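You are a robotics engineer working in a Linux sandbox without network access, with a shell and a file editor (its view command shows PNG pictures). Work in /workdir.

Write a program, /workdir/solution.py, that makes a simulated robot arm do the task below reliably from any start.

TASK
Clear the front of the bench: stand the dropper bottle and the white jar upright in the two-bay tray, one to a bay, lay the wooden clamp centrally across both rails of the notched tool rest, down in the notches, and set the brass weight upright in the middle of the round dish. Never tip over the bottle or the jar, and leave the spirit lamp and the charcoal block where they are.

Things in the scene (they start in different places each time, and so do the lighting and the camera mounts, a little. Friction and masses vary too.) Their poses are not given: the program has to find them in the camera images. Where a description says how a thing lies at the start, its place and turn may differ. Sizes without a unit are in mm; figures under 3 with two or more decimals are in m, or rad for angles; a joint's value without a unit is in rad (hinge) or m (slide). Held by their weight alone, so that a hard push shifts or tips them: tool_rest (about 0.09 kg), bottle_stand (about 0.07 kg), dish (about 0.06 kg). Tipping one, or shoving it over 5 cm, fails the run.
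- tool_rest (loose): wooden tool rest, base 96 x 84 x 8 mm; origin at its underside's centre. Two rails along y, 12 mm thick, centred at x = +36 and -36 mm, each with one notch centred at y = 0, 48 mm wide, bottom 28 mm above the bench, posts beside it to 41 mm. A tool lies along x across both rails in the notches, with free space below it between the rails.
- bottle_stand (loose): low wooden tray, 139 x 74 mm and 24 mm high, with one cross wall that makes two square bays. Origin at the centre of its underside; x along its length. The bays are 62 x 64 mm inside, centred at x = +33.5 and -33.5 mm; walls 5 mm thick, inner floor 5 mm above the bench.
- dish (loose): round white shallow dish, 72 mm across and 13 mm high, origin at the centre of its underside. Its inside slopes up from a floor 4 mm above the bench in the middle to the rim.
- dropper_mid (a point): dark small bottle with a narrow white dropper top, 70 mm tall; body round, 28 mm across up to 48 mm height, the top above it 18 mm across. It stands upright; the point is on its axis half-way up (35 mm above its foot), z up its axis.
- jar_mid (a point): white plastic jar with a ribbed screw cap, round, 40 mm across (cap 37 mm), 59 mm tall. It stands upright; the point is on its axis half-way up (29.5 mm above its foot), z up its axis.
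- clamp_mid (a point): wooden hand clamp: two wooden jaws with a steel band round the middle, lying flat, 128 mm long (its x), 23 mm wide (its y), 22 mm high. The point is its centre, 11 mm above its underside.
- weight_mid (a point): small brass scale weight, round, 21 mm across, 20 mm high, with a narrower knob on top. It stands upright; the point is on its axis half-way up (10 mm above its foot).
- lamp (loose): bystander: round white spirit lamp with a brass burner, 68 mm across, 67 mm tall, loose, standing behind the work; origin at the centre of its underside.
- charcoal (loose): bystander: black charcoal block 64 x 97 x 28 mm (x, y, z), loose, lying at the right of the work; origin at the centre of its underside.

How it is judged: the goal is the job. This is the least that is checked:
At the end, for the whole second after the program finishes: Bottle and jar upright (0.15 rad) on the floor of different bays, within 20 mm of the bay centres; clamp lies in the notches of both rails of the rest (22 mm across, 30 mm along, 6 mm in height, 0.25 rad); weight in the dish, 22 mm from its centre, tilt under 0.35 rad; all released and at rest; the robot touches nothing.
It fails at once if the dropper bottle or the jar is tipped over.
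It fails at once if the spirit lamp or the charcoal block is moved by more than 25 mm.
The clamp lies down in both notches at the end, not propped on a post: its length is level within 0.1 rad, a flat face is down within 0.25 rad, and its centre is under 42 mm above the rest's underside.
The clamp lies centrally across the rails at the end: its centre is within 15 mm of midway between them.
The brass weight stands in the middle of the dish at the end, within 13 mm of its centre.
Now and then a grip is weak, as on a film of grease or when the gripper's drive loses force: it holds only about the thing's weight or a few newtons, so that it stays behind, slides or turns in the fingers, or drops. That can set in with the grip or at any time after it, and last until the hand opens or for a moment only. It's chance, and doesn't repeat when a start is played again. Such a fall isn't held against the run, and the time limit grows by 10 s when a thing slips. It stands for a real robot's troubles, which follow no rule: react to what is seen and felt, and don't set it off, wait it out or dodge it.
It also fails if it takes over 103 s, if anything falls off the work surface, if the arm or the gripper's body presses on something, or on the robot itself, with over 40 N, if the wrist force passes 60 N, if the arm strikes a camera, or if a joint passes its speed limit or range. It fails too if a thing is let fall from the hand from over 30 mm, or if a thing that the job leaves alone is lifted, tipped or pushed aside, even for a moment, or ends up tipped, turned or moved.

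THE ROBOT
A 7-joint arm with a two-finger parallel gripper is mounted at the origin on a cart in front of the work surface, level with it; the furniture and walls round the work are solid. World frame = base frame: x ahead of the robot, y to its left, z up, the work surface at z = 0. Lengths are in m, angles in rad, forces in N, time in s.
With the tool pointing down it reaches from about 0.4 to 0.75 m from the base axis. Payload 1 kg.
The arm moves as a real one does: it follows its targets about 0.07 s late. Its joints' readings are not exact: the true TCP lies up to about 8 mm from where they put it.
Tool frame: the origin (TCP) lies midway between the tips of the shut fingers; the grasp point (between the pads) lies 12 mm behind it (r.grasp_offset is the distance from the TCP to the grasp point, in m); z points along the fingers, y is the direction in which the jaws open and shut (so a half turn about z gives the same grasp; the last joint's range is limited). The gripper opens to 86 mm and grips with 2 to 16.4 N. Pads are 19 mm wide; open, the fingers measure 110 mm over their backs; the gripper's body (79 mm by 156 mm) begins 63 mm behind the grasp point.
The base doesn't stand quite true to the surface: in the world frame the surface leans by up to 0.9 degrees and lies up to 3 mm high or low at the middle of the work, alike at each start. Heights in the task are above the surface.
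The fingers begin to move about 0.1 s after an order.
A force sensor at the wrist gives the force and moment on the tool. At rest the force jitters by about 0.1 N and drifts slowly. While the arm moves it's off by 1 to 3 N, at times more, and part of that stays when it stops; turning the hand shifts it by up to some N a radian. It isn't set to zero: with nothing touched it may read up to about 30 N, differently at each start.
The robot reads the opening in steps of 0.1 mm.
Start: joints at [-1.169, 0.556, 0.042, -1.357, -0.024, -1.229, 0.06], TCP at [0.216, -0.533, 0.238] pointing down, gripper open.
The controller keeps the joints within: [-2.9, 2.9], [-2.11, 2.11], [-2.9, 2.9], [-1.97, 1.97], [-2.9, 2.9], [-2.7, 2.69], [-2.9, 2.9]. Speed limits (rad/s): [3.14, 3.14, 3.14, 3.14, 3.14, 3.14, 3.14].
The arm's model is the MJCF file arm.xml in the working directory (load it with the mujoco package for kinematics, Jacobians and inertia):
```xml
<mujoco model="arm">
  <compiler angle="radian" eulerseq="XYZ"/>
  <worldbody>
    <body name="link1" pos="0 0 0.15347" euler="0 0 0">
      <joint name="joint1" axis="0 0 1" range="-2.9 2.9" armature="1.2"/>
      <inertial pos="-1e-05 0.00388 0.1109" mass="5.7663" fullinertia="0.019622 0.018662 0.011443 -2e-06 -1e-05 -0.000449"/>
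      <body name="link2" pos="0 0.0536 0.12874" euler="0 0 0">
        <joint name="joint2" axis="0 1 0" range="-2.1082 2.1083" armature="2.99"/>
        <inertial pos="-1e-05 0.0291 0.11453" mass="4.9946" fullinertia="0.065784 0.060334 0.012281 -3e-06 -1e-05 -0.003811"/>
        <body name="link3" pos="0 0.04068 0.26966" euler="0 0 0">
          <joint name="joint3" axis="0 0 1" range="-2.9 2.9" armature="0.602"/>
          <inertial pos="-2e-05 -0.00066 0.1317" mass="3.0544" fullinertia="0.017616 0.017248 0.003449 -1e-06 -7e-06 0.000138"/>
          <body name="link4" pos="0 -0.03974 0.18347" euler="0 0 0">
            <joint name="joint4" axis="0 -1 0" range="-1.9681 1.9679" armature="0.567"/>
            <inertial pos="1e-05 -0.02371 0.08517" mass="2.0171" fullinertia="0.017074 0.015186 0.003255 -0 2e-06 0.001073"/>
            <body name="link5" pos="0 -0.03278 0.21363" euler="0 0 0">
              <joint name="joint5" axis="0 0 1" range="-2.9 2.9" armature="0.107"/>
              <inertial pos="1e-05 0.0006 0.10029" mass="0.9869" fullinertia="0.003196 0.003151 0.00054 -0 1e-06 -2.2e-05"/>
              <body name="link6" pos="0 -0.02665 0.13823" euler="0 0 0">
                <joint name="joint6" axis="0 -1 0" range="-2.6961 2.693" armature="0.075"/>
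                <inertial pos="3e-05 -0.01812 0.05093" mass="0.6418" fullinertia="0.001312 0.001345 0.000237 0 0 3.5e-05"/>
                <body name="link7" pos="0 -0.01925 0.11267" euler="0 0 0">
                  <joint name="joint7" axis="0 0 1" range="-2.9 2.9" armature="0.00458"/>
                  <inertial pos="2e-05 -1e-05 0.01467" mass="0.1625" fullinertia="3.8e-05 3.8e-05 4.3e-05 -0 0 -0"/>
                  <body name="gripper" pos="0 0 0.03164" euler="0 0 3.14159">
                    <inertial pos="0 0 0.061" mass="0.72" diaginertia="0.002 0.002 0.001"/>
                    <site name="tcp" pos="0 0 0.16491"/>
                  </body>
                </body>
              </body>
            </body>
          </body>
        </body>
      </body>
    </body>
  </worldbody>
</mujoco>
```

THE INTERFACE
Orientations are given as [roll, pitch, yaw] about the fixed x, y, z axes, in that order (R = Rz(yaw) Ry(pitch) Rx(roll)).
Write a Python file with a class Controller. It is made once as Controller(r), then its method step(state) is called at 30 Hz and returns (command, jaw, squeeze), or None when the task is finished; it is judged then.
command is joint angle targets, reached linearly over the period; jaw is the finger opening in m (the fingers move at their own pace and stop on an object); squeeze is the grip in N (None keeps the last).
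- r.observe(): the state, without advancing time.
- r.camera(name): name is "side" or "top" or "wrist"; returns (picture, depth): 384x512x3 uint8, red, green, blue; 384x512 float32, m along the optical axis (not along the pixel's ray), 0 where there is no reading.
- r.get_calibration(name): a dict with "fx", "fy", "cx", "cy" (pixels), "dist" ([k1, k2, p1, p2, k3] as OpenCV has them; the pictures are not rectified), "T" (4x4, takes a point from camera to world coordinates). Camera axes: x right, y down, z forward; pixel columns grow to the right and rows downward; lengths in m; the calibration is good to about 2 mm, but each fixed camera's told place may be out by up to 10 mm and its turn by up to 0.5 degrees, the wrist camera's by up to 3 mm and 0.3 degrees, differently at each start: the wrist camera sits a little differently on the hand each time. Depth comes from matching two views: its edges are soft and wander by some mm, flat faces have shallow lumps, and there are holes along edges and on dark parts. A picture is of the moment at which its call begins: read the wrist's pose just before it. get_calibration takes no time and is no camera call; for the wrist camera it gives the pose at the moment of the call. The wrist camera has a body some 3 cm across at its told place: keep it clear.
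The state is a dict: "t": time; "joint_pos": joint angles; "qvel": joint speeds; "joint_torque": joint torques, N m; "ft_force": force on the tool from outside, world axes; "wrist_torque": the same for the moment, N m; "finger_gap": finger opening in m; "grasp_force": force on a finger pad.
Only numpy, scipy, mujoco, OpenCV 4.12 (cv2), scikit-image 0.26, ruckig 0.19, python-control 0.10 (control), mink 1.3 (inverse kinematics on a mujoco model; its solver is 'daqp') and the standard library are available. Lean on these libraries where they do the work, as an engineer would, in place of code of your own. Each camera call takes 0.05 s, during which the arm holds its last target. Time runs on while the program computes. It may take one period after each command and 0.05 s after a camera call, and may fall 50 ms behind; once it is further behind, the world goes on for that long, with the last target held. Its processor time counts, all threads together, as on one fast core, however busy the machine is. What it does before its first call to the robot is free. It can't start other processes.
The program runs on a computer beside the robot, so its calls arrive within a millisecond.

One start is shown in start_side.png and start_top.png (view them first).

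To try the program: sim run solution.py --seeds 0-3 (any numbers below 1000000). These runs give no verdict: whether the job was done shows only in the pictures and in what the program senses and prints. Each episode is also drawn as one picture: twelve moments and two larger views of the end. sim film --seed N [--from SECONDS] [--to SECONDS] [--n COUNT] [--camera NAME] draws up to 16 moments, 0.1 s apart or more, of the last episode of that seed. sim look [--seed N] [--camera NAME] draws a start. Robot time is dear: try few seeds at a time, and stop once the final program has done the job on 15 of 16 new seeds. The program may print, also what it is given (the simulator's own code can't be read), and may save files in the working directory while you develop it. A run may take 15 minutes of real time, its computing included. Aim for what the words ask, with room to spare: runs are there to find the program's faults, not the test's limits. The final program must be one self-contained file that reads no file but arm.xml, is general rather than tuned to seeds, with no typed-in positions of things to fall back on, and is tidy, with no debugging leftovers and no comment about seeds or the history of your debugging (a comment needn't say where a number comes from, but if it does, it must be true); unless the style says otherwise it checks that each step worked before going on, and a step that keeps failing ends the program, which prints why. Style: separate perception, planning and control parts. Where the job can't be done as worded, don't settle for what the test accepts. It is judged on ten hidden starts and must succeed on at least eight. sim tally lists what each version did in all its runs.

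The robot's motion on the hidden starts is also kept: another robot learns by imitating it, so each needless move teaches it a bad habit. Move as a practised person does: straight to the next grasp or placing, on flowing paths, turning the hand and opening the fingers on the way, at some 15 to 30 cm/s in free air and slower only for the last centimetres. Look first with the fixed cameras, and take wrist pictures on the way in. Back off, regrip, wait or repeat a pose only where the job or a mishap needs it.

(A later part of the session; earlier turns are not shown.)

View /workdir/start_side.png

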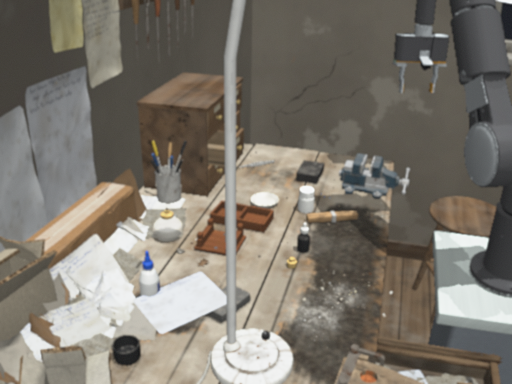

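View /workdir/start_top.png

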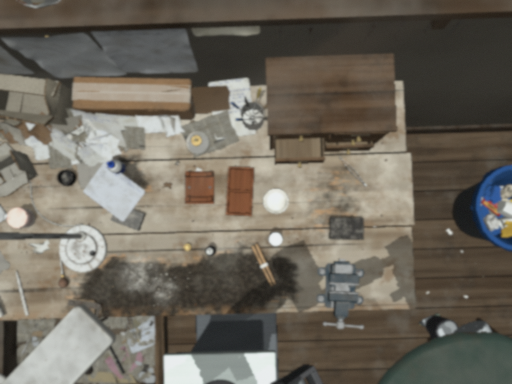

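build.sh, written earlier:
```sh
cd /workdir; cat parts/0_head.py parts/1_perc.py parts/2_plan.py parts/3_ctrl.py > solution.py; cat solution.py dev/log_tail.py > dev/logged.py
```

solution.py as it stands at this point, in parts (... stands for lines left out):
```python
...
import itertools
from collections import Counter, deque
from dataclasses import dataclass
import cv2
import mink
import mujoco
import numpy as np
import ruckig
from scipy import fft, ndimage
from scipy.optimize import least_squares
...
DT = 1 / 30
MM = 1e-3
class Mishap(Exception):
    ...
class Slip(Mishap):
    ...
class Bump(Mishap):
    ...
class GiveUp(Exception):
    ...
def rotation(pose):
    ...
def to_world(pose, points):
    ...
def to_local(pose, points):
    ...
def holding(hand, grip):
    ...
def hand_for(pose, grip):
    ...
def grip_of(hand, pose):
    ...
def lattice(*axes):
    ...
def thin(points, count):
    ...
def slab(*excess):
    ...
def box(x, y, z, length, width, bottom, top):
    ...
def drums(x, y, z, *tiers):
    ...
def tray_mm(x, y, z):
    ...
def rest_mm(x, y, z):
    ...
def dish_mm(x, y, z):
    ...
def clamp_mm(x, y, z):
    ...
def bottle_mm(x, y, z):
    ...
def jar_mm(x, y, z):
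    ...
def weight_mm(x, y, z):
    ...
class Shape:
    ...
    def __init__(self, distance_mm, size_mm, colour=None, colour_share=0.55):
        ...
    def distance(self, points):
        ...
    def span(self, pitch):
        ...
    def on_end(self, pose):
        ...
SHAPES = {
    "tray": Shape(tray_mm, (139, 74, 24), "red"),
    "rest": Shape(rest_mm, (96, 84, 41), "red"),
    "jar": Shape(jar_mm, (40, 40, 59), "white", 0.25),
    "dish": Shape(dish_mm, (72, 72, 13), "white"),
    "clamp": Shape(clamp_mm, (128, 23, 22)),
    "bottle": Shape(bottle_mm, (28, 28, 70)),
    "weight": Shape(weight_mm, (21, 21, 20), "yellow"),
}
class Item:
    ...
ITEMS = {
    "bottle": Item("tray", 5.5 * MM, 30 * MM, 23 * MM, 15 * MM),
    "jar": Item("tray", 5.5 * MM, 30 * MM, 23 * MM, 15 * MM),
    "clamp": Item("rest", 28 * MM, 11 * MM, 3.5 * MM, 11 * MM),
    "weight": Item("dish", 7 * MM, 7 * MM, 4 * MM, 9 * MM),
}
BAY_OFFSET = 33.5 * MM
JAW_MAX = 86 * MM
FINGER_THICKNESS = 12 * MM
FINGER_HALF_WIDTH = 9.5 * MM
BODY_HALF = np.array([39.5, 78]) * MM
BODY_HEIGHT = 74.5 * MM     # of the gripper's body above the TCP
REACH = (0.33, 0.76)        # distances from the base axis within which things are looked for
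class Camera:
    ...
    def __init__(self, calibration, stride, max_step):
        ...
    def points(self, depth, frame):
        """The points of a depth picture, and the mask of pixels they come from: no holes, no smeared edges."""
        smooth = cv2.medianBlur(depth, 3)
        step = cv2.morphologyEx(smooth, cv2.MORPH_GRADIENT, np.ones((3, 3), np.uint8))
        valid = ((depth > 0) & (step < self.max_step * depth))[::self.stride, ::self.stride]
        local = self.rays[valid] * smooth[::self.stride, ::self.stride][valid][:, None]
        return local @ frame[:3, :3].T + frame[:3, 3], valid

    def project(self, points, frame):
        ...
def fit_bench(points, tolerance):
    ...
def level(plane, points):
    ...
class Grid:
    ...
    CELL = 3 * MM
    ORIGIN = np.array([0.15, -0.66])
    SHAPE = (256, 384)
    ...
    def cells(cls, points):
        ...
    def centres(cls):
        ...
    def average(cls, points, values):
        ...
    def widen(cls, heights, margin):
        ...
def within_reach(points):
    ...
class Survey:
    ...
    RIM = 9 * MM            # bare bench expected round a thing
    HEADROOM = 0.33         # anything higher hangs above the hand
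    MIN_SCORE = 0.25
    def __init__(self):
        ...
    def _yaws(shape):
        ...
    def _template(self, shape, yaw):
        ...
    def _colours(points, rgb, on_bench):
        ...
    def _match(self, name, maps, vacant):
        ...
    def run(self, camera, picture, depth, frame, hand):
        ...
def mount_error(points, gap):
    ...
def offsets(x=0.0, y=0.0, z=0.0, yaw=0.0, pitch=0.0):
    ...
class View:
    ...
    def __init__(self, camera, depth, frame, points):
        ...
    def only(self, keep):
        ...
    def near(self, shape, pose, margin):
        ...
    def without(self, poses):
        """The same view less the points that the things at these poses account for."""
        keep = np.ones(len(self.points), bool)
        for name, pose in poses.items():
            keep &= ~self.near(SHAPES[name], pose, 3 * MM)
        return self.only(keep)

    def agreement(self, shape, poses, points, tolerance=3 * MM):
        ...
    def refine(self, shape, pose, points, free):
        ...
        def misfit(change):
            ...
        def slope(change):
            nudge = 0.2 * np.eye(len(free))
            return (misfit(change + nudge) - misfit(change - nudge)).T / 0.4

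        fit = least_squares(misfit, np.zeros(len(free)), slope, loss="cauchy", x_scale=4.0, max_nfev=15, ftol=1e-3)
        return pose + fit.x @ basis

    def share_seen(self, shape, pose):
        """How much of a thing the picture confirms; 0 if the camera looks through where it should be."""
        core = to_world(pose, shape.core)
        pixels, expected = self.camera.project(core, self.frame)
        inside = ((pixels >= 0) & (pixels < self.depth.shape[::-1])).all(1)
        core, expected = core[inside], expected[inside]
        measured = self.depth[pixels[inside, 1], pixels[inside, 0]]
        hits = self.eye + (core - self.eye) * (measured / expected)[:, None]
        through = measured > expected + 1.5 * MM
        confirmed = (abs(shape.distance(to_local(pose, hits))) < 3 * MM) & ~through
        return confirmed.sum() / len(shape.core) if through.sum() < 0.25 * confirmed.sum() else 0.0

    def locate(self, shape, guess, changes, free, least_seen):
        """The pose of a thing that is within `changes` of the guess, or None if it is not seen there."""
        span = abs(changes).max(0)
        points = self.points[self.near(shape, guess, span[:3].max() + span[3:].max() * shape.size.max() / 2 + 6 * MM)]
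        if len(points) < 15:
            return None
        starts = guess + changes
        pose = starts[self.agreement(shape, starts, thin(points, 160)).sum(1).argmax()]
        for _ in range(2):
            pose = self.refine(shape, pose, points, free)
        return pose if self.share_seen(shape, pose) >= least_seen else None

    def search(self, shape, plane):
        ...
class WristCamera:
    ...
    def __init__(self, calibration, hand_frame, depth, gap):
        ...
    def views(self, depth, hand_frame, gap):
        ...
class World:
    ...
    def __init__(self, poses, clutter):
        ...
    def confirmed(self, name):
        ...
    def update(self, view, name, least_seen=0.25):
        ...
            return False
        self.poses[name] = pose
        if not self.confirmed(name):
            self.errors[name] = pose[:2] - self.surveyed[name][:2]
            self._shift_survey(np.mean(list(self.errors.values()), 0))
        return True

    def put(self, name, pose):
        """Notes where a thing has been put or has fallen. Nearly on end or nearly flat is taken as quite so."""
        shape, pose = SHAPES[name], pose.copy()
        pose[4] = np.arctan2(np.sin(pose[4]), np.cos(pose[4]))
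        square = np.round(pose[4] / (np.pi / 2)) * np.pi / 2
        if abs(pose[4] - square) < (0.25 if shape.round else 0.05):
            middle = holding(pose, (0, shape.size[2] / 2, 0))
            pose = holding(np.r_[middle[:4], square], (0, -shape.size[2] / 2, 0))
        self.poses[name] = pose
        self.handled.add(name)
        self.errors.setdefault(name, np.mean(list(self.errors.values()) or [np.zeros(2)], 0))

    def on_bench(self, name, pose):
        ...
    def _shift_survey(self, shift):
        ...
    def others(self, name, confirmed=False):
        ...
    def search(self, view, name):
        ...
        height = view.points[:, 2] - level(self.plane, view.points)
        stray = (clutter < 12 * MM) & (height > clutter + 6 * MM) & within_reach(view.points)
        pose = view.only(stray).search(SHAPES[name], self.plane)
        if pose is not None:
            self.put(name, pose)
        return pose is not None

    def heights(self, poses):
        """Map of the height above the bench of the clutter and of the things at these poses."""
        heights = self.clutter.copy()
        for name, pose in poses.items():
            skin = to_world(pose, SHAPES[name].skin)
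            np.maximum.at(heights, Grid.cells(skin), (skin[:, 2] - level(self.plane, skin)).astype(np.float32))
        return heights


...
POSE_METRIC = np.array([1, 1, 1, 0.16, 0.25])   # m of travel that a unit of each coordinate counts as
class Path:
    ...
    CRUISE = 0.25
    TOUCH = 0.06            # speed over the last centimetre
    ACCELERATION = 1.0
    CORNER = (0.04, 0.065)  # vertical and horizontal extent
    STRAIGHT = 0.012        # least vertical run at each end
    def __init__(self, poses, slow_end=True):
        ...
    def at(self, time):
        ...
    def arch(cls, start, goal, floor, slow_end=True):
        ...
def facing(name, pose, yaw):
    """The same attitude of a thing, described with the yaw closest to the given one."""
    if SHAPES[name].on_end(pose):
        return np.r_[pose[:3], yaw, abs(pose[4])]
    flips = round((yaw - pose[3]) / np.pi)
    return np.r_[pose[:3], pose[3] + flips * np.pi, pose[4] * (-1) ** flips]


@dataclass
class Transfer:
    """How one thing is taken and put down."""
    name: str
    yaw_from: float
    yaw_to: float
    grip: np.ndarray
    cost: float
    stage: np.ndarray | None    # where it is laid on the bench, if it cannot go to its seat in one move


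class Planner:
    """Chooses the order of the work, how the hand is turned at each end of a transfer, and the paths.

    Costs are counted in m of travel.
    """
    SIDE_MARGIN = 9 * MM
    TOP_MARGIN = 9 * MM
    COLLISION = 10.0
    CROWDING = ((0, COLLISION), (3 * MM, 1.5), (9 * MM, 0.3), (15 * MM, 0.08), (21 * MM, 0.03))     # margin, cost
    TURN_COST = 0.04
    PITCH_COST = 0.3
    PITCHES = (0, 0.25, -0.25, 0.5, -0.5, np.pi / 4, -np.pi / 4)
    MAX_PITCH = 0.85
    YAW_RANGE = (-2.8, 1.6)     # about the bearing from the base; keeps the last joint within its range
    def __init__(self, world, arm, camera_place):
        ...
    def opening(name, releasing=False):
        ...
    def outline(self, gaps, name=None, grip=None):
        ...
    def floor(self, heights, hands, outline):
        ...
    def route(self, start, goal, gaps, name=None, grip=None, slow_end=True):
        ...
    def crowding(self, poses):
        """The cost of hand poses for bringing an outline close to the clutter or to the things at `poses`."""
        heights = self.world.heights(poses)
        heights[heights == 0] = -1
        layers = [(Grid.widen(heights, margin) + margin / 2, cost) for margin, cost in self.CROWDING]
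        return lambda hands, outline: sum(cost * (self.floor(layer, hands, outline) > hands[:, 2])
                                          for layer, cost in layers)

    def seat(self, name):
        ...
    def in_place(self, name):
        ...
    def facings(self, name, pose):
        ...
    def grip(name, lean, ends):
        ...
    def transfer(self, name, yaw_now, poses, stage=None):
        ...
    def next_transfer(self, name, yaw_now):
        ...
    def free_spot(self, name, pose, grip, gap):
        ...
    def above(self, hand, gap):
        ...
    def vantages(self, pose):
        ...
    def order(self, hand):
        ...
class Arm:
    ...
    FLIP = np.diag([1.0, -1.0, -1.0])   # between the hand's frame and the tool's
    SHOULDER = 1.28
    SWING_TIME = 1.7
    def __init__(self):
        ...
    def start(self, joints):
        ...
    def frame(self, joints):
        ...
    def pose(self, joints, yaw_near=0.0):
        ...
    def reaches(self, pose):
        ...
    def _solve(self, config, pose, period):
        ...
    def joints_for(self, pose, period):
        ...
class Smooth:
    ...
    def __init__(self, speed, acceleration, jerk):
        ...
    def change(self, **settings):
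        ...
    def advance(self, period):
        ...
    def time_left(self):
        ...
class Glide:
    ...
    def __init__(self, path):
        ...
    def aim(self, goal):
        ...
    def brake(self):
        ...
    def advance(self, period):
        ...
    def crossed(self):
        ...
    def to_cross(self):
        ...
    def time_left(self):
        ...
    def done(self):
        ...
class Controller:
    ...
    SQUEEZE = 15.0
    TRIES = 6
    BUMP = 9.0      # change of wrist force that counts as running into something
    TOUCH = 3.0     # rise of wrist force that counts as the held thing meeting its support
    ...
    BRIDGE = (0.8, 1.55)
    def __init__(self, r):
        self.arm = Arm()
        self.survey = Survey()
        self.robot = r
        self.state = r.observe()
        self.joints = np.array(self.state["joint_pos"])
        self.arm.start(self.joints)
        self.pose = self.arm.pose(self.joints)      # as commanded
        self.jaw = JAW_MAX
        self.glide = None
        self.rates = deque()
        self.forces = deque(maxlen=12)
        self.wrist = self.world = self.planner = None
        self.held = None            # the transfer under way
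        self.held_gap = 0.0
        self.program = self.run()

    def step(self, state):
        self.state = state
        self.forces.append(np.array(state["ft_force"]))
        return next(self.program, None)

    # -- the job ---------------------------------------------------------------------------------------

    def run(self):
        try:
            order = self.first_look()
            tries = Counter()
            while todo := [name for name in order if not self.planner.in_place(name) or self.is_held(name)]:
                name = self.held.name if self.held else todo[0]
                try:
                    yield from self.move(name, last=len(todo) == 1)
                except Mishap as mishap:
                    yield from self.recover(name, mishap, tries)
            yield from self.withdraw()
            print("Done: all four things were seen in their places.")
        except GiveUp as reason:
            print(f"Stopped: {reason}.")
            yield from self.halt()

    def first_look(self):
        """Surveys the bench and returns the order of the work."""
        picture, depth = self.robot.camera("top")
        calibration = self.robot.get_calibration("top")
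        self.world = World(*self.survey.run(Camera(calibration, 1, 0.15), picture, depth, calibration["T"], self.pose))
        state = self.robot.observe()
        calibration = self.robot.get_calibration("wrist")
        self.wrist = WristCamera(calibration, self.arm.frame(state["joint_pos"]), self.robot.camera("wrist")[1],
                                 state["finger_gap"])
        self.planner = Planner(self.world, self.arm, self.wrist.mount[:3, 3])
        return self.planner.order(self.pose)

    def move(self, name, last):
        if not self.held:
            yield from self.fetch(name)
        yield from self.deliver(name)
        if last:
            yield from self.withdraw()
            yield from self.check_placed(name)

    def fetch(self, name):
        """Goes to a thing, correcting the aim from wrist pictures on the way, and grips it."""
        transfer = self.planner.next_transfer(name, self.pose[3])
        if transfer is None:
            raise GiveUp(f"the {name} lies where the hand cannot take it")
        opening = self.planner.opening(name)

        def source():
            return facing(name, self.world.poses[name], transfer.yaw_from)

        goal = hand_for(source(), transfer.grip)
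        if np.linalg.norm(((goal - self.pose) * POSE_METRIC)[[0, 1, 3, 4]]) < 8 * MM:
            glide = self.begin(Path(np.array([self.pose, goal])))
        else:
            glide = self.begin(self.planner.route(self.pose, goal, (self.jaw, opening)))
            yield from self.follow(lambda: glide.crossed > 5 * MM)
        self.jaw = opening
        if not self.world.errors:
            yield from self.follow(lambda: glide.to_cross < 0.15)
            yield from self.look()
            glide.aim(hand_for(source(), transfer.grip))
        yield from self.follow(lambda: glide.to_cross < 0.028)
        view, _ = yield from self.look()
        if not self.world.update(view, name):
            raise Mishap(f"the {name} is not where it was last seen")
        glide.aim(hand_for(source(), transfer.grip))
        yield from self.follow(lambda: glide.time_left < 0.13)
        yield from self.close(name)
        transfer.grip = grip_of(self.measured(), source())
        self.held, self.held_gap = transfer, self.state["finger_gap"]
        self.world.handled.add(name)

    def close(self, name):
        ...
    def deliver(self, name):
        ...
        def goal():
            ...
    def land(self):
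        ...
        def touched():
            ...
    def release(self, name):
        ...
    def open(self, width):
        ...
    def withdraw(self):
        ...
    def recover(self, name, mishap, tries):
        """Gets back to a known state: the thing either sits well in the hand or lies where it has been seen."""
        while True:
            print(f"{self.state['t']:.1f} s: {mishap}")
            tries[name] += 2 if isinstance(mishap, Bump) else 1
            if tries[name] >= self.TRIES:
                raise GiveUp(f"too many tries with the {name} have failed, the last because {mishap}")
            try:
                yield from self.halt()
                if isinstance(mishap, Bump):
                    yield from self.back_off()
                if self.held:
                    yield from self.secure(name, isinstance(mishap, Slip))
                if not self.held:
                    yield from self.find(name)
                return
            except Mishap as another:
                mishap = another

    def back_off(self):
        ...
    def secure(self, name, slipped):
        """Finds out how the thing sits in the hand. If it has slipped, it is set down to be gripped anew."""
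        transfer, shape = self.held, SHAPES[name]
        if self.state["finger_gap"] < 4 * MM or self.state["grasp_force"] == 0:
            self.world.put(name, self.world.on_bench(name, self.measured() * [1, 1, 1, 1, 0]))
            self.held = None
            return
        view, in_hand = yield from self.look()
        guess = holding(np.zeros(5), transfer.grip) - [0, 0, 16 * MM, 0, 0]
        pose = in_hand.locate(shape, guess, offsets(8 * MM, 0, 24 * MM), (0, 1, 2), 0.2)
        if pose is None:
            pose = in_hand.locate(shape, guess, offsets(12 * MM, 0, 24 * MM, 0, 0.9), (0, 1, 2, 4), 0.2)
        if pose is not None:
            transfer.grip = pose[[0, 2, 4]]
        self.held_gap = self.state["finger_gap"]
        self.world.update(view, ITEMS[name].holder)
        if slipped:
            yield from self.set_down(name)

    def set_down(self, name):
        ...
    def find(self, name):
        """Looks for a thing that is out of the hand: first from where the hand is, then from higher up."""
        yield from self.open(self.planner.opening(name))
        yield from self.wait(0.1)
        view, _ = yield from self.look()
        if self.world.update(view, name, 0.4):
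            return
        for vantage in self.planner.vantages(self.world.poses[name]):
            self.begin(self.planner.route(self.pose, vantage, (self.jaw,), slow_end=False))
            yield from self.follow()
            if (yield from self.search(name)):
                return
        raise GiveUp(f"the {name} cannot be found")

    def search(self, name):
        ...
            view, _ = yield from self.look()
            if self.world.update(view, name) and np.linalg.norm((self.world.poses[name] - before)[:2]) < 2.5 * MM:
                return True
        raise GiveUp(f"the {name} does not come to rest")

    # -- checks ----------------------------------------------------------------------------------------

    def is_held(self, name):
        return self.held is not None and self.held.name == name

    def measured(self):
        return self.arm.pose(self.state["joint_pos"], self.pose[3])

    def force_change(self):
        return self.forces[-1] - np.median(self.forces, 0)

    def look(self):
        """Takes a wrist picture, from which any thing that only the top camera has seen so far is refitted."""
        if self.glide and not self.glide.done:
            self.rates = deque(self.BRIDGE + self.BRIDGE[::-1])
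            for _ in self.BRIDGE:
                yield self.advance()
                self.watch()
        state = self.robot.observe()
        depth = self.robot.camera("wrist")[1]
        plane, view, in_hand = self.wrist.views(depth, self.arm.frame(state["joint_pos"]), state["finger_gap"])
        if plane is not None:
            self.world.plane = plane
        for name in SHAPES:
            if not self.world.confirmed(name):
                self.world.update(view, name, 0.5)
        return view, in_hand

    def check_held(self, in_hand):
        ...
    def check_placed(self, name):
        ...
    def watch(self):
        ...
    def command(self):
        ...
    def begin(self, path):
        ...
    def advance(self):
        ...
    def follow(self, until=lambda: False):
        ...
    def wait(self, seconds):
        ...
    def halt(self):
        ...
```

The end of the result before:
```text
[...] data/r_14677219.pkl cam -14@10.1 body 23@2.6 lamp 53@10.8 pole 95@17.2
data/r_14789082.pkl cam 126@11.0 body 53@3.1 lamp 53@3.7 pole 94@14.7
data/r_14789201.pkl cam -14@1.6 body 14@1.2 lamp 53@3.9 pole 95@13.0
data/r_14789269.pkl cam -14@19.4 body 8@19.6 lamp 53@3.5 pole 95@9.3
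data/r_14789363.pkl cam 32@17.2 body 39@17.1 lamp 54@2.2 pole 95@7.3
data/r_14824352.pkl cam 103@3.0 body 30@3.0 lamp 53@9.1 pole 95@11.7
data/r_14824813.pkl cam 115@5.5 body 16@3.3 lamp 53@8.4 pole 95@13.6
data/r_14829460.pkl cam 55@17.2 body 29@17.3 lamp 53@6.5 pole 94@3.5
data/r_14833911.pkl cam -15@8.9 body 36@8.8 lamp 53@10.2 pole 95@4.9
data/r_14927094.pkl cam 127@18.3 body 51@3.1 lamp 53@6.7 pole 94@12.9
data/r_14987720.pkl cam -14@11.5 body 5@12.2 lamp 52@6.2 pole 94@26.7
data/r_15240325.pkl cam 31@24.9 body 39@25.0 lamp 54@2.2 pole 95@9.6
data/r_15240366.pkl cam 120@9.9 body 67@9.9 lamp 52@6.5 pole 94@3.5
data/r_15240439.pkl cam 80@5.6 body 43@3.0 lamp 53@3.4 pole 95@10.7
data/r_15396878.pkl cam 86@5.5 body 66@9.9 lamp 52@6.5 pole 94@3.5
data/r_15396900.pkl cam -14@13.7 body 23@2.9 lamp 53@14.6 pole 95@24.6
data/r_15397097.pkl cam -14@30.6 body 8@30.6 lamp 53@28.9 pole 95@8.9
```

```bash
cd /workdir; python - <<'E'
exec(open('dev/ed.py').read())
sub(P,'valid = ((depth > 0) & (step < self.max_step * depth))[','valid = (step < self.max_step * smooth)[')
E
sh dev/build.sh; python dev/clear.py | cut -c1-52
```

```text
data/r_14437074.pkl cam 17@10.2 body 24@2.7 lamp 52@
data/r_14437081.pkl cam 51@9.6 body 31@9.6 lamp 55@2
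data/r_14677117.pkl cam 10@10.1 body 22@17.6 lamp 54
data/r_14677121.pkl cam 34@5.1 body 19@5.2 lamp 53@6
data/r_14677142.pkl cam 51@8.6 body 12@2.8 lamp 52@6
data/r_14677219.pkl cam 27@9.7 body 23@2.6 lamp 53@1
data/r_14789082.pkl cam 126@11.0 body 53@3.1 lamp 53
data/r_14789201.pkl cam 19@8.9 body 34@9.3 lamp 53@3
data/r_14789269.pkl cam 11@19.4 body 8@19.6 lamp 53@
data/r_14789363.pkl cam 32@17.2 body 39@17.1 lamp 54
data/r_14824352.pkl cam 103@3.0 body 30@3.0 lamp 53@
data/r_14824813.pkl cam 115@5.5 body 16@3.3 lamp 53@
data/r_14829460.pkl cam 55@17.2 body 29@17.3 lamp 53
data/r_14833911.pkl cam 24@8.9 body 36@8.8 lamp 53@1
data/r_14927094.pkl cam 127@18.3 body 51@3.1 lamp 53
data/r_14987720.pkl cam 44@12.5 body 5@12.2 lamp 52@
data/r_15240325.pkl cam 31@24.9 body 39@25.0 lamp 54
data/r_15240366.pkl cam 120@9.9 body 67@9.9 lamp 52@
data/r_15240439.pkl cam 80@5.6 body 43@3.0 lamp 53@3
data/r_15396878.pkl cam 86@5.5 body 66@9.9 lamp 52@6
data/r_15396900.pkl cam 15@13.4 body 23@2.9 lamp 53@
data/r_15397097.pkl cam 11@30.4 body 8@30.6 lamp 53@
```

```bash
cd /workdir; python - <<'E'
exec(open('dev/ed.py').read())
between(P,'    def heights(','        for name, pose in poses.items():\n            skin','''    def heights(self, poses, padded=True):
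        """Map of the height above the bench of the clutter and of the things at these poses.

        Tall clutter is padded, because the top camera misses small parts that stick out of it.
        """
        heights = self.clutter.copy()
        if padded:
            heights = np.maximum(heights, Grid.widen((heights + 6 * MM) * (heights > 0.11), 9 * MM))
''')
between(L,'        heights = self.world.heights(poses)\n        heights[heights == 0]','        return lambda hands, outline','''        bare, padded = (np.where(heights > 0, heights, -1) for heights in
                        (self.world.heights(poses, padded=False), self.world.heights(poses)))
        layers = [(bare, self.COLLISION)]
        layers += [(Grid.widen(padded, margin) + margin / 2, cost) for margin, cost in self.CROWDING]
''')
sub(L,'CROWDING = ((0, COLLISION), (3','CROWDING = ((3')
sub(L,'PITCHES = (0, 0.25, -0.25,','PITCHES = (0, 0.13, -0.13, 0.25, -0.25,')
# evidence that a thing has gone
between(P,'    def share_seen(','    def locate(','''    def evidence(self, shape, pose):
        """The shares of a thing that the picture confirms, and that the camera looks straight through."""
        core = to_world(pose, shape.core)
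        pixels, expected = self.camera.project(core, self.frame)
        inside = ((pixels >= 0) & (pixels < self.depth.shape[::-1])).all(1)
        core, expected = core[inside], expected[inside]
        measured = self.depth[pixels[inside, 1], pixels[inside, 0]]
        hits = self.eye + (core - self.eye) * (measured / expected)[:, None]
        through = measured > expected + 1.5 * MM
        confirmed = (abs(shape.distance(to_local(pose, hits))) < 3 * MM) & ~through
        return confirmed.sum() / len(shape.core), through.sum() / len(shape.core)

    def share_seen(self, shape, pose):
        """How much of a thing the picture confirms; 0 if much of it is contradicted."""
        confirmed, through = self.evidence(shape, pose)
        return confirmed if through < 0.25 * confirmed else 0.0

''')
sub(P,'''    def put(self, name, pose):''','''    def is_gone(self, view, name):
        """Whether the view shows that a thing is no longer at its last known pose."""
        return view.evidence(SHAPES[name], self.poses[name])[1] > 0.4 and not self.update(view, name)

    def put(self, name, pose):''')
between(C,'    def run(self):','    def first_look','''    def run(self):
        try:
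            order = self.first_look()
            tries = Counter()
            while todo := [name for name in order if name not in self.placed]:
                name = self.held.name if self.held else todo[0]
                try:
                    yield from self.move(name, last=len(todo) == 1)
                except Mishap as mishap:
                    yield from self.recover(name, mishap, tries)
            yield from self.withdraw()
            print("Done: all four things were seen in their places.")
        except GiveUp as reason:
            print(f"Stopped: {reason}.")
            yield from self.halt()

''')
sub(C,'''        if not self.held:
            yield from self.fetch(name)
        yield from self.deliver(name)
        if last:
            yield from self.withdraw()
            yield from self.check_placed(name)
''','''        """Brings a thing to its seat. After the last one the hand is lifted away for a final check."""
        if not self.held:
            if self.planner.in_place(name):
                raise Mishap(f"the {name} has left its place")
            yield from self.fetch(name)
        yield from self.deliver(name)
        if last:
            yield from self.withdraw()
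            yield from self.check_placed(name)
''')
sub(C,'''                    yield from self.find(name)
                return''','''                    yield from self.find(name)
                    if self.planner.in_place(name):
                        self.placed.add(name)
                return''')
sub(C,'''        self.held = None            # the transfer under way''','''        self.placed = set()
        self.held = None            # the transfer under way''')
between(C,'    def is_held(','    def measured','')
sub(C,'''        """Takes a wrist picture, from which any thing that only the top camera has seen so far is refitted."""''','''        """Takes a wrist picture and returns its views of the bench and of the hand.

        It also refits whatever only the top camera has seen so far, and checks on what has been placed.
        """''')
sub(C,'''        return view, in_hand

''','''        self.placed -= {name for name in self.placed if self.world.is_gone(view, name)}
        return view, in_hand

''')
sub(C,'''        view, _ = yield from self.look()
        self.world.update(view, ITEMS[name].holder)
        if not (self.world.update(view, name) and self.planner.in_place(name)):
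            raise Mishap(f"the {name} is not in its place")
''','''        self.placed.discard(name)
        view, _ = yield from self.look()
        self.world.update(view, ITEMS[name].holder)
        if not (self.world.update(view, name) and self.planner.in_place(name)):
            raise Mishap(f"the {name} is not in its place")
        self.placed.add(name)
''')
E
sh dev/build.sh; OMP_NUM_THREADS=1 python dev/dry.py | sed "s/ l-*0.00//g" | cut -c1-170; cat solution.py | sed -n '/^class Path/,$p'
```

```text
plan 0.15/0.017 T15.6 ['cla 0.5>0.2 c0.08', 'bot 0.0>0.0 c0.01', 'jar 0.0>0.0 c0.00', 'wei 0.0>0.0 c0.00'] v 1.69 e 0.0 q4 -1.67 top 0.05
plan 0.06/0.020 T14.7 ['bot 0.3>0.0 c0.07', 'cla 0.2>0.0 c0.04', 'wei 0.0>0.0 c0.00', 'jar 0.0>0.0 c0.00'] v 1.73 e 0.0 q4 -1.77 top 0.05
plan 0.09/0.015 T16.0 ['jar -0.5>-0.5 c0.04', 'cla -0.2>-0.2 c0.05', 'bot 0.0>0.0 c0.01', 'wei 0.0>0.0 c0.00'] v 1.58 e 0.0 q4 -1.75 top 0.05
plan 0.30/0.019 T14.6 ['cla -0.3>-0.2 l-0.13 c0.23', 'wei 0.3>0.3 l0.13 c0.13', 'bot 0.3>0.3 c0.00', 'jar -0.3>-0.3 c0.02'] v 1.79 e 0.0 q4 -1.66 top 0.05
plan 0.05/0.018 T15.1 ['cla 0.0>0.0 c0.05', 'bot 0.0>-1.0 c0.07', 'wei -0.5>-0.5 c0.03', 'jar -0.5>-0.5 c0.01'] v 1.71 e 0.0 q4 -1.75 top 0.05
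plan 0.05/0.015 T15.8 ['bot -0.5>-0.5 c0.04', 'wei -0.5>-0.5 c0.01', 'cla 0.0>-0.2 c0.03', 'jar 0.0>0.0 c0.01'] v 1.68 e 0.0 q4 -1.79 top 0.05
plan 0.35/0.027 T18.6 ['jar -0.5>-0.5 c0.04', 'bot -0.5>-0.5 c0.01', 'wei -0.5>-0.5 c0.01', 'cla 0.0>-3.1 l-0.79 c1.26'] v 1.68 e 0.0 q4 -1.75 top 0.05
plan 0.07/0.019 T15.3 ['wei 0.3>0.3 c0.06', 'jar 0.3>0.3 c0.00', 'bot 0.8>0.8 c0.08', 'cla -0.5>0.0 c0.07'] v 1.73 e 0.0 q4 -1.73 top 0.05
plan 0.13/0.020 T15.3 ['wei 0.5>0.5 c0.11', 'cla 0.3>0.2 c0.02', 'jar -0.5>-0.5 c0.04', 'bot -0.5>-0.5 c0.01'] v 1.65 e 0.0 q4 -1.68 top 0.05
plan 0.11/0.016 T14.1 ['jar -0.5>-0.5 c0.04', 'bot -0.5>-0.5 c0.01', 'cla -0.2>0.0 c0.02', 'wei 0.0>0.0 c0.00'] v 1.67 e 0.0 q4 -1.77 top 0.05
plan 0.06/0.018 T14.7 ['cla 0.2>-0.2 c0.10', 'bot 0.0>0.0 c0.01', 'jar 0.0>0.0 c0.00', 'wei 0.0>0.0 c0.00'] v 1.78 e 0.0 q4 -1.77 top 0.05
plan 0.10/0.016 T16.5 ['jar -0.5>-0.5 c0.04', 'bot -0.5>-0.5 c0.01', 'cla -0.2>-0.2 c0.02', 'wei 0.0>0.0 c0.01'] v 1.64 e 0.0 q4 -1.78 top 0.05
plan 0.08/0.017 T15.4 ['cla 0.0>-0.2 c0.16', 'bot -0.3>-0.3 c0.01', 'wei -0.3>-0.3 c0.00', 'jar -0.3>-0.3 c0.00'] v 1.72 e 0.0 q4 -1.79 top 0.05
plan 0.12/0.017 T15.8 ['cla 0.2>-0.2 l0.13 c0.26', 'bot 0.0>0.0 c0.01', 'jar 0.0>0.0 c0.00', 'wei 0.0>0.0 c0.00'] v 1.7 e 0.0 q4 -1.75 top 0.05
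plan 0.05/0.022 T15.1 ['wei 0.0>0.0 c0.11', 'cla -0.2>0.2 c0.02', 'bot 0.0>0.0 c0.01', 'jar 0.0>0.0 c0.00'] v 1.71 e 0.0 q4 -1.76 top 0.05
plan 0.07/0.019 T15.7 ['jar -0.5>-0.5 c0.04', 'bot -0.5>-0.5 c0.01', 'cla 0.0>0.0 c0.02', 'wei 0.0>-0.3 l0.13 c0.09'] v 1.6 e 0.0 q4 -1.81 top 0.05
plan 0.05/0.016 T15.8 ['cla 0.2>0.0 c0.06', 'wei 0.0>0.0 c0.03', 'bot 0.0>0.0 c0.00', 'jar 0.0>0.0 c0.00'] v 1.7 e 0.0 q4 -1.75 top 0.05
plan 0.07/0.018 T13.7 ['jar -0.5>-0.5 c0.04', 'bot -0.5>-0.5 c0.01', 'wei -0.8>-0.8 c0.04', 'cla 0.0>-0.2 c0.04'] v 1.65 e 0.0 q4 -1.76 top 0.05
plan 0.07/0.016 T16.1 ['wei -0.5>-0.5 c0.04', 'jar -0.5>-0.8 c0.03', 'bot -0.5>-0.5 c0.02', 'cla 0.3>-0.2 c0.06'] v 1.68 e 0.0 q4 -1.74 top 0.05
plan 0.29/0.019 T15.0 ['cla 0.0>-0.2 l-0.25 c0.31', 'bot -0.3>-0.3 l0.13 c0.12', 'jar 0.3>0.3 c0.02', 'wei 0.3>0.3 c0.00'] v 1.55 e 0.0 q4 -1.81 top 0.05
class Path:
    """A rise, a crossing and a descent joined by rounded corners, with the time at which each pose is due."""
    CRUISE = 0.25
    TOUCH = 0.06            # speed over the last centimetre
    ACCELERATION = 1.0
    CORNER = (0.04, 0.065)  # vertical and horizontal extent
    STRAIGHT = 0.012        # least vertical run at each end

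    def __init__(self, poses, slow_end=True):
        steps = np.linalg.norm(np.diff(poses, axis=0) * POSE_METRIC, axis=1)
        along = np.r_[0, np.cumsum(steps)]
        self.length = max(along[-1], MM)
        even = np.linspace(0, self.length, int(self.length / MM) + 5)
        self.poses = np.stack([np.interp(even, along, column) for column in poses.T], 1)
        pitch = even[1]
        bend = np.gradient(np.gradient(ndimage.gaussian_filter1d(self.poses[:, :3], 3, axis=0, mode="nearest"),
                                       pitch, axis=0), pitch, axis=0)
        curvature = np.linalg.norm(bend, axis=1) * (np.minimum(even, self.length - even) > 12 * MM)
        squared = np.minimum(self.CRUISE ** 2, self.ACCELERATION / (curvature + 1e-6))
        if slow_end:
            squared[even > self.length - 6 * MM] = self.TOUCH ** 2
        middle = np.argmin(np.linalg.norm((self.poses - (poses[0] + poses[-1]) / 2)[:, :2], axis=1))
        squared[middle::-1] = np.minimum.accumulate(squared[middle::-1])    # no spurts before or after a corner
        squared[middle:] = np.minimum.accumulate(squared[middle:])
        ramp = 2 * self.ACCELERATION * even
        squared = np.minimum(np.minimum.accumulate(squared - ramp) + ramp,
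                             np.minimum.accumulate((squared + ramp)[::-1])[::-1] - ramp)
        speed = ndimage.gaussian_filter1d(np.sqrt(squared), 4, mode="nearest")
        self.times = np.r_[0, np.cumsum(pitch / speed[1:])]

    def at(self, time):
        return np.array([np.interp(time, self.times, column) for column in self.poses.T])

    @classmethod
    def arch(cls, start, goal, floor, slow_end=True):
        """The lowest arch from start to goal that stays above `floor`, a function of poses."""
        distance = np.linalg.norm(((goal - start) * POSE_METRIC)[[0, 1, 3, 4]])
        if distance < 3 * MM:
            return cls(np.array([start, goal]), slow_end)
        shares = np.linspace(0, 1, int(distance / (8 * MM)) + 3)
        lowest = floor(start + shares[:, None] * (goal - start))
        ends = np.array([start[2], goal[2]])
        rise = min(cls.CORNER[0], 0.01 + distance / 2)
        run = min(cls.CORNER[1] / distance, 0.5)
        in_the_open = ends > lowest[[0, -1]] + 2 * MM
        tops = np.where(in_the_open, ends, np.maximum(ends + cls.STRAIGHT + rise, lowest[[0, -1]] + 0.5 * rise))
        tops = np.maximum(tops, min(tops.max(), tops.min() + 0.1 * distance))
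        t = np.linspace(0, 1, 25)[:, None]
        while True:
            corners = np.array([[0, tops[0]], [1, tops[1]]])
            pieces = []
            for corner, other, end in zip(corners, corners[::-1], ends):
                foot = np.array([corner[0], max(end, corner[1] - rise)])
                curve = (1 - t) ** 2 * foot + 2 * t * (1 - t) * corner + t ** 2 * (corner + run * (other - corner))
                pieces.append(np.vstack([[corner[0], end], curve]))
            share, height = np.vstack([pieces[0], pieces[1][::-1]]).T
            probes = np.clip(shares, min(3 * MM / distance, 0.5), max(1 - 3 * MM / distance, 0.5))
            short = lowest - np.interp(probes, share, height)
            worst = short.argmax()
            if short[worst] < MM:
                break
            lean = np.clip([1.6 - 2 * shares[worst], 2 * shares[worst] - 0.4], 0, 1)
            tops += min(short[worst], 0.01) * lean / lean.max()
        poses = start + share[:, None] * (goal - start)
        poses[:, 2] = height
        return cls(poses, slow_end)


def facing(name, pose, yaw):
    """The same attitude of a thing, described with the yaw closest to the given one."""
    if SHAPES[name].on_end(pose):
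        return np.r_[pose[:3], yaw, abs(pose[4])]
    flips = round((yaw - pose[3]) / np.pi)
    return np.r_[pose[:3], pose[3] + flips * np.pi, pose[4] * (-1) ** flips]


@dataclass
class Transfer:
    """How one thing is taken and put down."""
    name: str
    yaw_from: float
    yaw_to: float
    grip: np.ndarray
    cost: float
    stage: np.ndarray | None    # where it is laid on the bench, if it cannot go to its seat in one move


class Planner:
    """Chooses the order of the work, how the hand is turned at each end of a transfer, and the paths.

    Costs are counted in m of travel.
    """
    SIDE_MARGIN = 9 * MM
    TOP_MARGIN = 9 * MM
    COLLISION = 10.0
    CROWDING = ((3 * MM, 1.5), (9 * MM, 0.3), (15 * MM, 0.08), (21 * MM, 0.03))     # margin, cost
    TURN_COST = 0.04
    PITCH_COST = 0.3
    PITCHES = (0, 0.13, -0.13, 0.25, -0.25, 0.5, -0.5, np.pi / 4, -np.pi / 4)
    MAX_PITCH = 0.85
    YAW_RANGE = (-2.8, 1.6)     # about the bearing from the base; keeps the last joint within its range

    def __init__(self, world, arm, camera_place):
        self.world, self.arm = world, arm
        self.bays = {}
        across, along = np.linspace(-1, 1, 7) * BODY_HALF[0], np.linspace(-1, 1, 13) * BODY_HALF[1]
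        self.body = np.vstack([lattice(across, along, [BODY_HEIGHT]),
                               lattice(across[[0, -1]], along[::2], [0.12, 0.165]),
                               lattice(*[[-0.05, 0, 0.05]] * 2, [0.22, 0.3]),
                               camera_place + lattice(*[[-0.018, 0, 0.018]] * 2, [-0.018])])

    @staticmethod
    def opening(name, releasing=False):
        return SHAPES[name].size[1] + (9 * MM if releasing else 22 * MM)

    def outline(self, gaps, name=None, grip=None):
        """Points on the underside of the hand at each of the openings, and of what it holds."""
        sides = (np.array(gaps)[:, None] / 2 + np.array([0, 0.5, 1]) * FINGER_THICKNESS).ravel()
        parts = [self.body, lattice([-FINGER_HALF_WIDTH, 0, FINGER_HALF_WIDTH], np.r_[sides, -sides], [0, 0.04])]
        if name:
            parts.append(to_world(holding(np.zeros(5), grip), SHAPES[name].skin[:250]))
        return np.vstack(parts)

    def floor(self, heights, hands, outline):
        """For each pose of the hand, the lowest height of the TCP at which the outline clears the map."""
        points = to_world(hands, outline)
        depth = heights[Grid.cells(points)] + level(self.world.plane, points) - points[..., 2]
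        return hands[..., 2] + depth.max(-1)

    def route(self, start, goal, gaps, name=None, grip=None, slow_end=True):
        """A path for the hand, which may hold the named thing and have any of the given openings."""
        heights = Grid.widen(self.world.heights(self.world.others(name)), self.SIDE_MARGIN) + self.TOP_MARGIN
        outline = self.outline(gaps, name, grip)
        return Path.arch(start, goal, lambda hands: self.floor(heights, hands, outline), slow_end)

    def crowding(self, poses):
        """The cost of hand poses for bringing an outline close to the clutter or to the things at `poses`."""
        bare, padded = (np.where(heights > 0, heights, -1) for heights in
                        (self.world.heights(poses, padded=False), self.world.heights(poses)))
        layers = [(bare, self.COLLISION)]
        layers += [(Grid.widen(padded, margin) + margin / 2, cost) for margin, cost in self.CROWDING]
        return lambda hands, outline: sum(cost * (self.floor(layer, hands, outline) > hands[:, 2])
                                          for layer, cost in layers)

    def seat(self, name):
        """Where a thing belongs."""
        holder = self.world.poses[ITEMS[name].holder]
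        place = to_world(holder, np.array([[self.bays.get(name, 0) * BAY_OFFSET, 0, ITEMS[name].seat]]))[0]
        return np.r_[place, holder[3], 0]

    def in_place(self, name):
        error = self.world.poses[name] - self.seat(name)
        aligned = SHAPES[name].round or abs(np.sin(error[3])) < 0.15
        return aligned and np.hypot(*error[:2]) < ITEMS[name].play and abs(error[2]) < 4 * MM and abs(error[4]) < 0.07

    def facings(self, name, pose):
        """The same attitude of a thing, described with each yaw that the hand can take there."""
        bearing = np.arctan2(pose[1], pose[0])
        yaws = np.unique([facing(name, pose, yaw)[3].round(6) for yaw in np.arange(-18, 13) * np.pi / 12])
        return np.array([facing(name, pose, yaw) for yaw in yaws
                         if self.YAW_RANGE[0] < yaw - bearing < self.YAW_RANGE[1]])

    @staticmethod
    def grip(name, lean, ends):
        """The best grip that leans a thing by `lean` in the hand.

        For each end of the transfer, `ends` gives the thing's pitch and how far above the thing's lowest
        point the fingertips must stay.
        """
        x, z = lattice(np.arange(-12, 13) * MM, np.arange(0, 80) * MM / 2).T      # of the TCP, in the thing's frame
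        miss = np.hypot(x - 0.01 * np.sin(lean), z - ITEMS[name].hold + 0.01 * np.cos(lean))
        for pitch, least in ends:
            corner = z * np.cos(pitch) - x * np.sin(pitch) - FINGER_HALF_WIDTH * abs(np.sin(pitch - lean))
            miss += 10 * np.maximum(SHAPES[name].span(pitch)[0] + least - corner, 0)
        best = miss.argmin()
        return grip_of(np.array([x[best], 0, z[best], 0, -lean]), np.zeros(5))

    def transfer(self, name, yaw_now, poses, stage=None):
        """The cheapest way to bring a thing to its seat, or to `stage`, with everything at `poses`; or None."""
        others = {other: pose for other, pose in poses.items() if other != name}
        taking = putting = self.crowding(others)
        target, tips = stage, 3 * MM
        if stage is None:
            del others[ITEMS[name].holder]
            target, tips, putting = self.seat(name), ITEMS[name].tips, self.crowding(others)
        sources, targets = self.facings(name, poses[name]), self.facings(name, target)
        best, limit = None, self.COLLISION
        for pitch, start, end in itertools.product(self.PITCHES, np.unique(sources[:, 4]), np.unique(targets[:, 4])):
            lean = end - pitch
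            pitching = self.PITCH_COST * (abs(start - lean) + abs(pitch))
            if abs(start - lean) > self.MAX_PITCH or pitching >= limit:
                continue
            grip = self.grip(name, lean, ((start, 3 * MM), (end, tips)))
            takes = hand_for(sources[sources[:, 4] == start], grip)
            puts = hand_for(targets[targets[:, 4] == end], grip)
            first, second = takes[:, 3, None], puts[:, 3]
            turning = abs(first - yaw_now) + abs(second - first) + 0.6 * (first ** 2 + second ** 2)
            cost = (pitching + self.TURN_COST * turning + taking(takes, self.outline([self.opening(name)]))[:, None]
                    + putting(puts, self.outline([self.opening(name, releasing=True)])))
            while cost.min() < limit:
                i, j = np.unravel_index(cost.argmin(), cost.shape)
                if not self.arm.reaches(takes[i]):
                    cost[i] = np.inf
                elif not self.arm.reaches(puts[j]):
                    cost[:, j] = np.inf
                else:
                    best, limit = Transfer(name, takes[i, 3], puts[j, 3], grip, cost[i, j], stage), cost[i, j]
        return best

    def next_transfer(self, name, yaw_now):
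        """The transfer to a thing's seat or, for a fallen thing that has no good one, to a better lie."""
        poses = self.world.poses
        best = self.transfer(name, yaw_now, poses)
        if not SHAPES[name].round or poses[name][4] == 0 or best and best.cost < 1.5:
            return best
        limit = best.cost if best else np.inf
        aslant = self.grip(name, np.pi / 4, [(np.pi / 2, 3 * MM)])
        for yaw in np.arange(-4, 4) * np.pi / 4:
            stage = self.free_spot(name, np.r_[poses[name][:3], yaw, np.pi / 2], aslant, JAW_MAX)
            onward = self.transfer(name, 0.0, {**poses, name: stage})
            there = onward and onward.cost < limit and self.transfer(name, yaw_now, poses, stage)
< truncated lines 242-489 >
...               yield from self.move(name, last=len(todo) == 1)
                except Mishap as mishap:
                    yield from self.recover(name, mishap, tries)
            yield from self.withdraw()
            print("Done: all four things were seen in their places.")
        except GiveUp as reason:
            print(f"Stopped: {reason}.")
            yield from self.halt()

    def first_look(self):
        """Surveys the bench and returns the order of the work."""
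        picture, depth = self.robot.camera("top")
        calibration = self.robot.get_calibration("top")
        self.world = World(*self.survey.run(Camera(calibration, 1, 0.15), picture, depth, calibration["T"], self.pose))
        state = self.robot.observe()
        calibration = self.robot.get_calibration("wrist")
        self.wrist = WristCamera(calibration, self.arm.frame(state["joint_pos"]), self.robot.camera("wrist")[1],
                                 state["finger_gap"])
        self.planner = Planner(self.world, self.arm, self.wrist.mount[:3, 3])
        return self.planner.order(self.pose)

    def move(self, name, last):
        """Brings a thing to its seat. After the last one the hand is lifted away for a final check."""
        if not self.held:
            if self.planner.in_place(name):
                raise Mishap(f"the {name} has left its place")
            yield from self.fetch(name)
        yield from self.deliver(name)
        if last:
            yield from self.withdraw()
            yield from self.check_placed(name)

    def fetch(self, name):
        """Goes to a thing, correcting the aim from wrist pictures on the way, and grips it."""
        transfer = self.planner.next_transfer(name, self.pose[3])
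        if transfer is None:
            raise GiveUp(f"the {name} lies where the hand cannot take it")
        opening = self.planner.opening(name)

        def source():
            return facing(name, self.world.poses[name], transfer.yaw_from)

        goal = hand_for(source(), transfer.grip)
        if np.linalg.norm(((goal - self.pose) * POSE_METRIC)[[0, 1, 3, 4]]) < 8 * MM:
            glide = self.begin(Path(np.array([self.pose, goal])))
        else:
            glide = self.begin(self.planner.route(self.pose, goal, (self.jaw, opening)))
            yield from self.follow(lambda: glide.crossed > 5 * MM)
        self.jaw = opening
        if not self.world.errors:
            yield from self.follow(lambda: glide.to_cross < 0.15)
            yield from self.look()
            glide.aim(hand_for(source(), transfer.grip))
        yield from self.follow(lambda: glide.to_cross < 0.028)
        view, _ = yield from self.look()
        if not self.world.update(view, name):
            raise Mishap(f"the {name} is not where it was last seen")
        glide.aim(hand_for(source(), transfer.grip))
        yield from self.follow(lambda: glide.time_left < 0.13)
        yield from self.close(name)
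        transfer.grip = grip_of(self.measured(), source())
        self.held, self.held_gap = transfer, self.state["finger_gap"]
        self.world.handled.add(name)

    def close(self, name):
        self.jaw = 0.0
        gaps = deque(maxlen=8)
        while len(gaps) < 3 or self.state["grasp_force"] < 0.7 * self.SQUEEZE or gaps[-2] - gaps[-1] > 3 * MM:
            yield self.advance()
            gaps.append(self.state["finger_gap"])
            if len(gaps) == gaps.maxlen and gaps[0] - gaps[-1] < 0.5 * MM:
                raise Mishap(f"the grip on the {name} is weak")
        if abs(gaps[-1] - SHAPES[name].size[1]) > 5 * MM:
            raise Mishap(f"the fingers missed the {name}")

    def deliver(self, name):
        """Carries the held thing to its seat, watching it and the holder on the way, and lets it go."""
        transfer, holder = self.held, ITEMS[name].holder

        def goal():
            target = self.planner.seat(name) if transfer.stage is None else transfer.stage
            return hand_for(facing(name, target, transfer.yaw_to), transfer.grip)

        glide = self.begin(self.planner.route(self.pose, goal(), (self.held_gap,), name, transfer.grip))
        if glide.to_cross > 0.04:
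            yield from self.follow(lambda: glide.pose[2] > glide.start[2] + 10 * MM or glide.crossed > 5 * MM)
            _, in_hand = yield from self.look()
            self.check_held(in_hand)
            glide.aim(goal())
        yield from self.follow(lambda: glide.to_cross < 0.028)
        view, in_hand = yield from self.look()
        self.check_held(in_hand)
        if not self.world.update(view, holder, 0.15) and not self.world.confirmed(holder):
            raise Mishap(f"the {holder} is not where it was first seen")
        glide.aim(goal())
        yield from self.land()
        yield from self.release(name)
        if transfer.stage is not None:
            raise Mishap(f"the {name} could not be stood up in one move")
        yield from self.check_placed(name)

    def land(self):
        """Follows the path to its end, or until the held thing touches down just short of it."""
        def touched():
            near = np.linalg.norm((self.measured() - self.glide.goal)[:3]) < 5 * MM
            return near and self.force_change()[2] > self.TOUCH

        yield from self.follow(touched)
        if touched():
            self.pose = np.r_[self.pose[:2], self.measured()[2] + 0.5 * MM, self.pose[3:]]
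            self.joints = self.arm.joints_for(self.pose, DT)
            self.glide = None

    def release(self, name):
        self.world.put(name, holding(self.measured(), self.held.grip))
        self.held = None
        yield from self.open(max(self.planner.opening(name, releasing=True), self.state["finger_gap"] + 9 * MM))

    def open(self, width):
        """Opens the fingers, and returns as soon as they are under way."""
        self.jaw = min(width, JAW_MAX)
        loose = min(self.state["finger_gap"] + MM, self.jaw - 2 * MM)
        for _ in range(30):
            yield self.command()
            if self.state["finger_gap"] > loose:
                return
        raise GiveUp("the fingers do not open")

    def withdraw(self):
        """Lifts the hand clear of whatever is under it."""
        goal = self.planner.above(self.pose, self.jaw)
        if goal[2] > self.pose[2] + 10 * MM:
            self.begin(Path(np.array([self.pose, goal]), slow_end=False))
            yield from self.follow()

    # -- recovery --------------------------------------------------------------------------------------

    def recover(self, name, mishap, tries):
        """Gets back to a known state: the thing either sits well in the hand or lies where it has been seen."""
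        while True:
            print(f"{self.state['t']:.1f} s: {mishap}")
            tries[name] += 2 if isinstance(mishap, Bump) else 1
            if tries[name] >= self.TRIES:
                raise GiveUp(f"too many tries with the {name} have failed, the last because {mishap}")
            try:
                yield from self.halt()
                if isinstance(mishap, Bump):
                    yield from self.back_off()
                if self.held:
                    yield from self.secure(name, isinstance(mishap, Slip))
                if not self.held:
                    yield from self.find(name)
                    if self.planner.in_place(name):
                        self.placed.add(name)
                return
            except Mishap as another:
                mishap = another

    def back_off(self):
        self.begin(Path(np.array([self.pose, self.measured() + [0, 0, 0.02, 0, 0]]), slow_end=False))
        while not self.glide.done:
            yield self.advance()

    def secure(self, name, slipped):
        """Finds out how the thing sits in the hand. If it has slipped, it is set down to be gripped anew."""
        transfer, shape = self.held, SHAPES[name]
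        if self.state["finger_gap"] < 4 * MM or self.state["grasp_force"] == 0:
            self.world.put(name, self.world.on_bench(name, self.measured() * [1, 1, 1, 1, 0]))
            self.held = None
            return
        view, in_hand = yield from self.look()
        guess = holding(np.zeros(5), transfer.grip) - [0, 0, 16 * MM, 0, 0]
        pose = in_hand.locate(shape, guess, offsets(8 * MM, 0, 24 * MM), (0, 1, 2), 0.2)
        if pose is None:
            pose = in_hand.locate(shape, guess, offsets(12 * MM, 0, 24 * MM, 0, 0.9), (0, 1, 2, 4), 0.2)
        if pose is not None:
            transfer.grip = pose[[0, 2, 4]]
        self.held_gap = self.state["finger_gap"]
        self.world.update(view, ITEMS[name].holder)
        if slipped:
            yield from self.set_down(name)

    def set_down(self, name):
        """Puts the held thing in its seat if that is near, or else on the nearest free part of the bench."""
        grip = self.held.grip
        now = holding(self.pose, grip)
        if abs(now[2] - self.world.on_bench(name, now)[2]) > 4 * MM:
            can_stand = abs(grip[2]) < self.planner.MAX_PITCH
            spot = facing(name, self.planner.seat(name), now[3])
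            if not can_stand or np.hypot(*(spot - now)[:2]) > 0.06:
                spot = self.planner.free_spot(name, now * [1, 1, 1, 1, not can_stand], grip, self.planner.opening(name))
            self.begin(self.planner.route(self.pose, hand_for(spot, grip), (self.held_gap,), name, grip))
            while not self.glide.done and self.force_change()[2] < 2 * self.TOUCH and self.state["finger_gap"] > 4 * MM:
                yield self.advance()
            yield from self.halt()
        yield from self.release(name)

    def find(self, name):
        """Looks for a thing that is out of the hand: first from where the hand is, then from higher up."""
        yield from self.open(self.planner.opening(name))
        yield from self.wait(0.1)
        view, _ = yield from self.look()
        if self.world.update(view, name, 0.4):
            return
        for vantage in self.planner.vantages(self.world.poses[name]):
            self.begin(self.planner.route(self.pose, vantage, (self.jaw,), slow_end=False))
            yield from self.follow()
            if (yield from self.search(name)):
                return
        raise GiveUp(f"the {name} cannot be found")

    def search(self, name):
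        """Searches the wrist camera's view for a thing, and watches it until it lies still."""
        for _ in range(15):
            view, _ = yield from self.look()
            for other in self.world.others(name):
                self.world.update(view, other, 0.5)
            if not self.world.search(view, name):
                return False
            before = self.world.poses[name]
            yield from self.wait(0.1)
            view, _ = yield from self.look()
            if self.world.update(view, name) and np.linalg.norm((self.world.poses[name] - before)[:2]) < 2.5 * MM:
                return True
        raise GiveUp(f"the {name} does not come to rest")

    # -- checks ----------------------------------------------------------------------------------------

    def measured(self):
        return self.arm.pose(self.state["joint_pos"], self.pose[3])

    def force_change(self):
        return self.forces[-1] - np.median(self.forces, 0)

    def look(self):
        """Takes a wrist picture and returns its views of the bench and of the hand.

        It also refits whatever only the top camera has seen so far, and checks on what has been placed.
        """
        if self.glide and not self.glide.done:
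            self.rates = deque(self.BRIDGE + self.BRIDGE[::-1])
            for _ in self.BRIDGE:
                yield self.advance()
                self.watch()
        state = self.robot.observe()
        depth = self.robot.camera("wrist")[1]
        plane, view, in_hand = self.wrist.views(depth, self.arm.frame(state["joint_pos"]), state["finger_gap"])
        if plane is not None:
            self.world.plane = plane
        for name in SHAPES:
            if not self.world.confirmed(name):
                self.world.update(view, name, 0.5)
        self.placed -= {name for name in self.placed if self.world.is_gone(view, name)}
        return view, in_hand

    def check_held(self, in_hand):
        """Measures how the held thing sits in the hand. A small shift is allowed for; a large one is a slip."""
        name, grip = self.held.name, self.held.grip
        shape = SHAPES[name]
        free = (0, 1, 2, 4) if shape.size.max() > 0.03 else (0, 1, 2)     # a small thing's tilt is too hard to see
        pose = in_hand.locate(shape, holding(np.zeros(5), grip), offsets(z=4 * MM), free, 0.2)
        if pose is None:
            raise Slip(f"the {name} has shifted in the fingers")
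        self.dbg = pose - holding(np.zeros(5), grip)
        change = abs(pose[[0, 2, 4]] - grip)
        if (change > [6 * MM, 4 * MM, 0.2]).any():
            raise Slip(f"the {name} has shifted in the fingers")
        self.held.grip = np.where(change > [2 * MM, 1.5 * MM, 0.06], pose[[0, 2, 4]], grip)

    def check_placed(self, name):
        self.placed.discard(name)
        view, _ = yield from self.look()
        self.world.update(view, ITEMS[name].holder)
        if not (self.world.update(view, name) and self.planner.in_place(name)):
            raise Mishap(f"the {name} is not in its place")
        self.placed.add(name)

    def watch(self):
        """Checks the grip and the wrist force; called once a period while the hand moves."""
        if self.held and abs(self.state["finger_gap"] - self.held_gap) > 2 * MM:
            raise Slip(f"the {self.held.name} has slipped")
        if self.held and self.state["grasp_force"] < 0.4 * self.SQUEEZE:
            raise Slip(f"the grip on the {self.held.name} has gone weak")
        if np.linalg.norm(self.force_change()) > self.BUMP:
            raise Bump("the hand ran into something")

    # -- motion ----------------------------------------------------------------------------------------

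    def command(self):
        return self.joints, self.jaw, self.SQUEEZE

    def begin(self, path):
        self.glide = Glide(path)
        self.rates.clear()
        return self.glide

    def advance(self):
        period = DT * (self.rates.popleft() if self.rates else 1)
        self.pose = self.glide.advance(period)
        self.joints = self.arm.joints_for(self.pose, period)
        return self.command()

    def follow(self, until=lambda: False):
        """Goes on along the path until the condition holds or the path ends."""
        while not self.glide.done and (self.rates or not until()):
            self.watch()
            yield self.advance()

    def wait(self, seconds):
        for _ in range(round(seconds / DT)):
            yield self.command()

    def halt(self):
        if self.glide and not self.glide.done:
            self.glide.brake()
            self.rates.clear()
            while not self.glide.done:
                yield self.advance()
```

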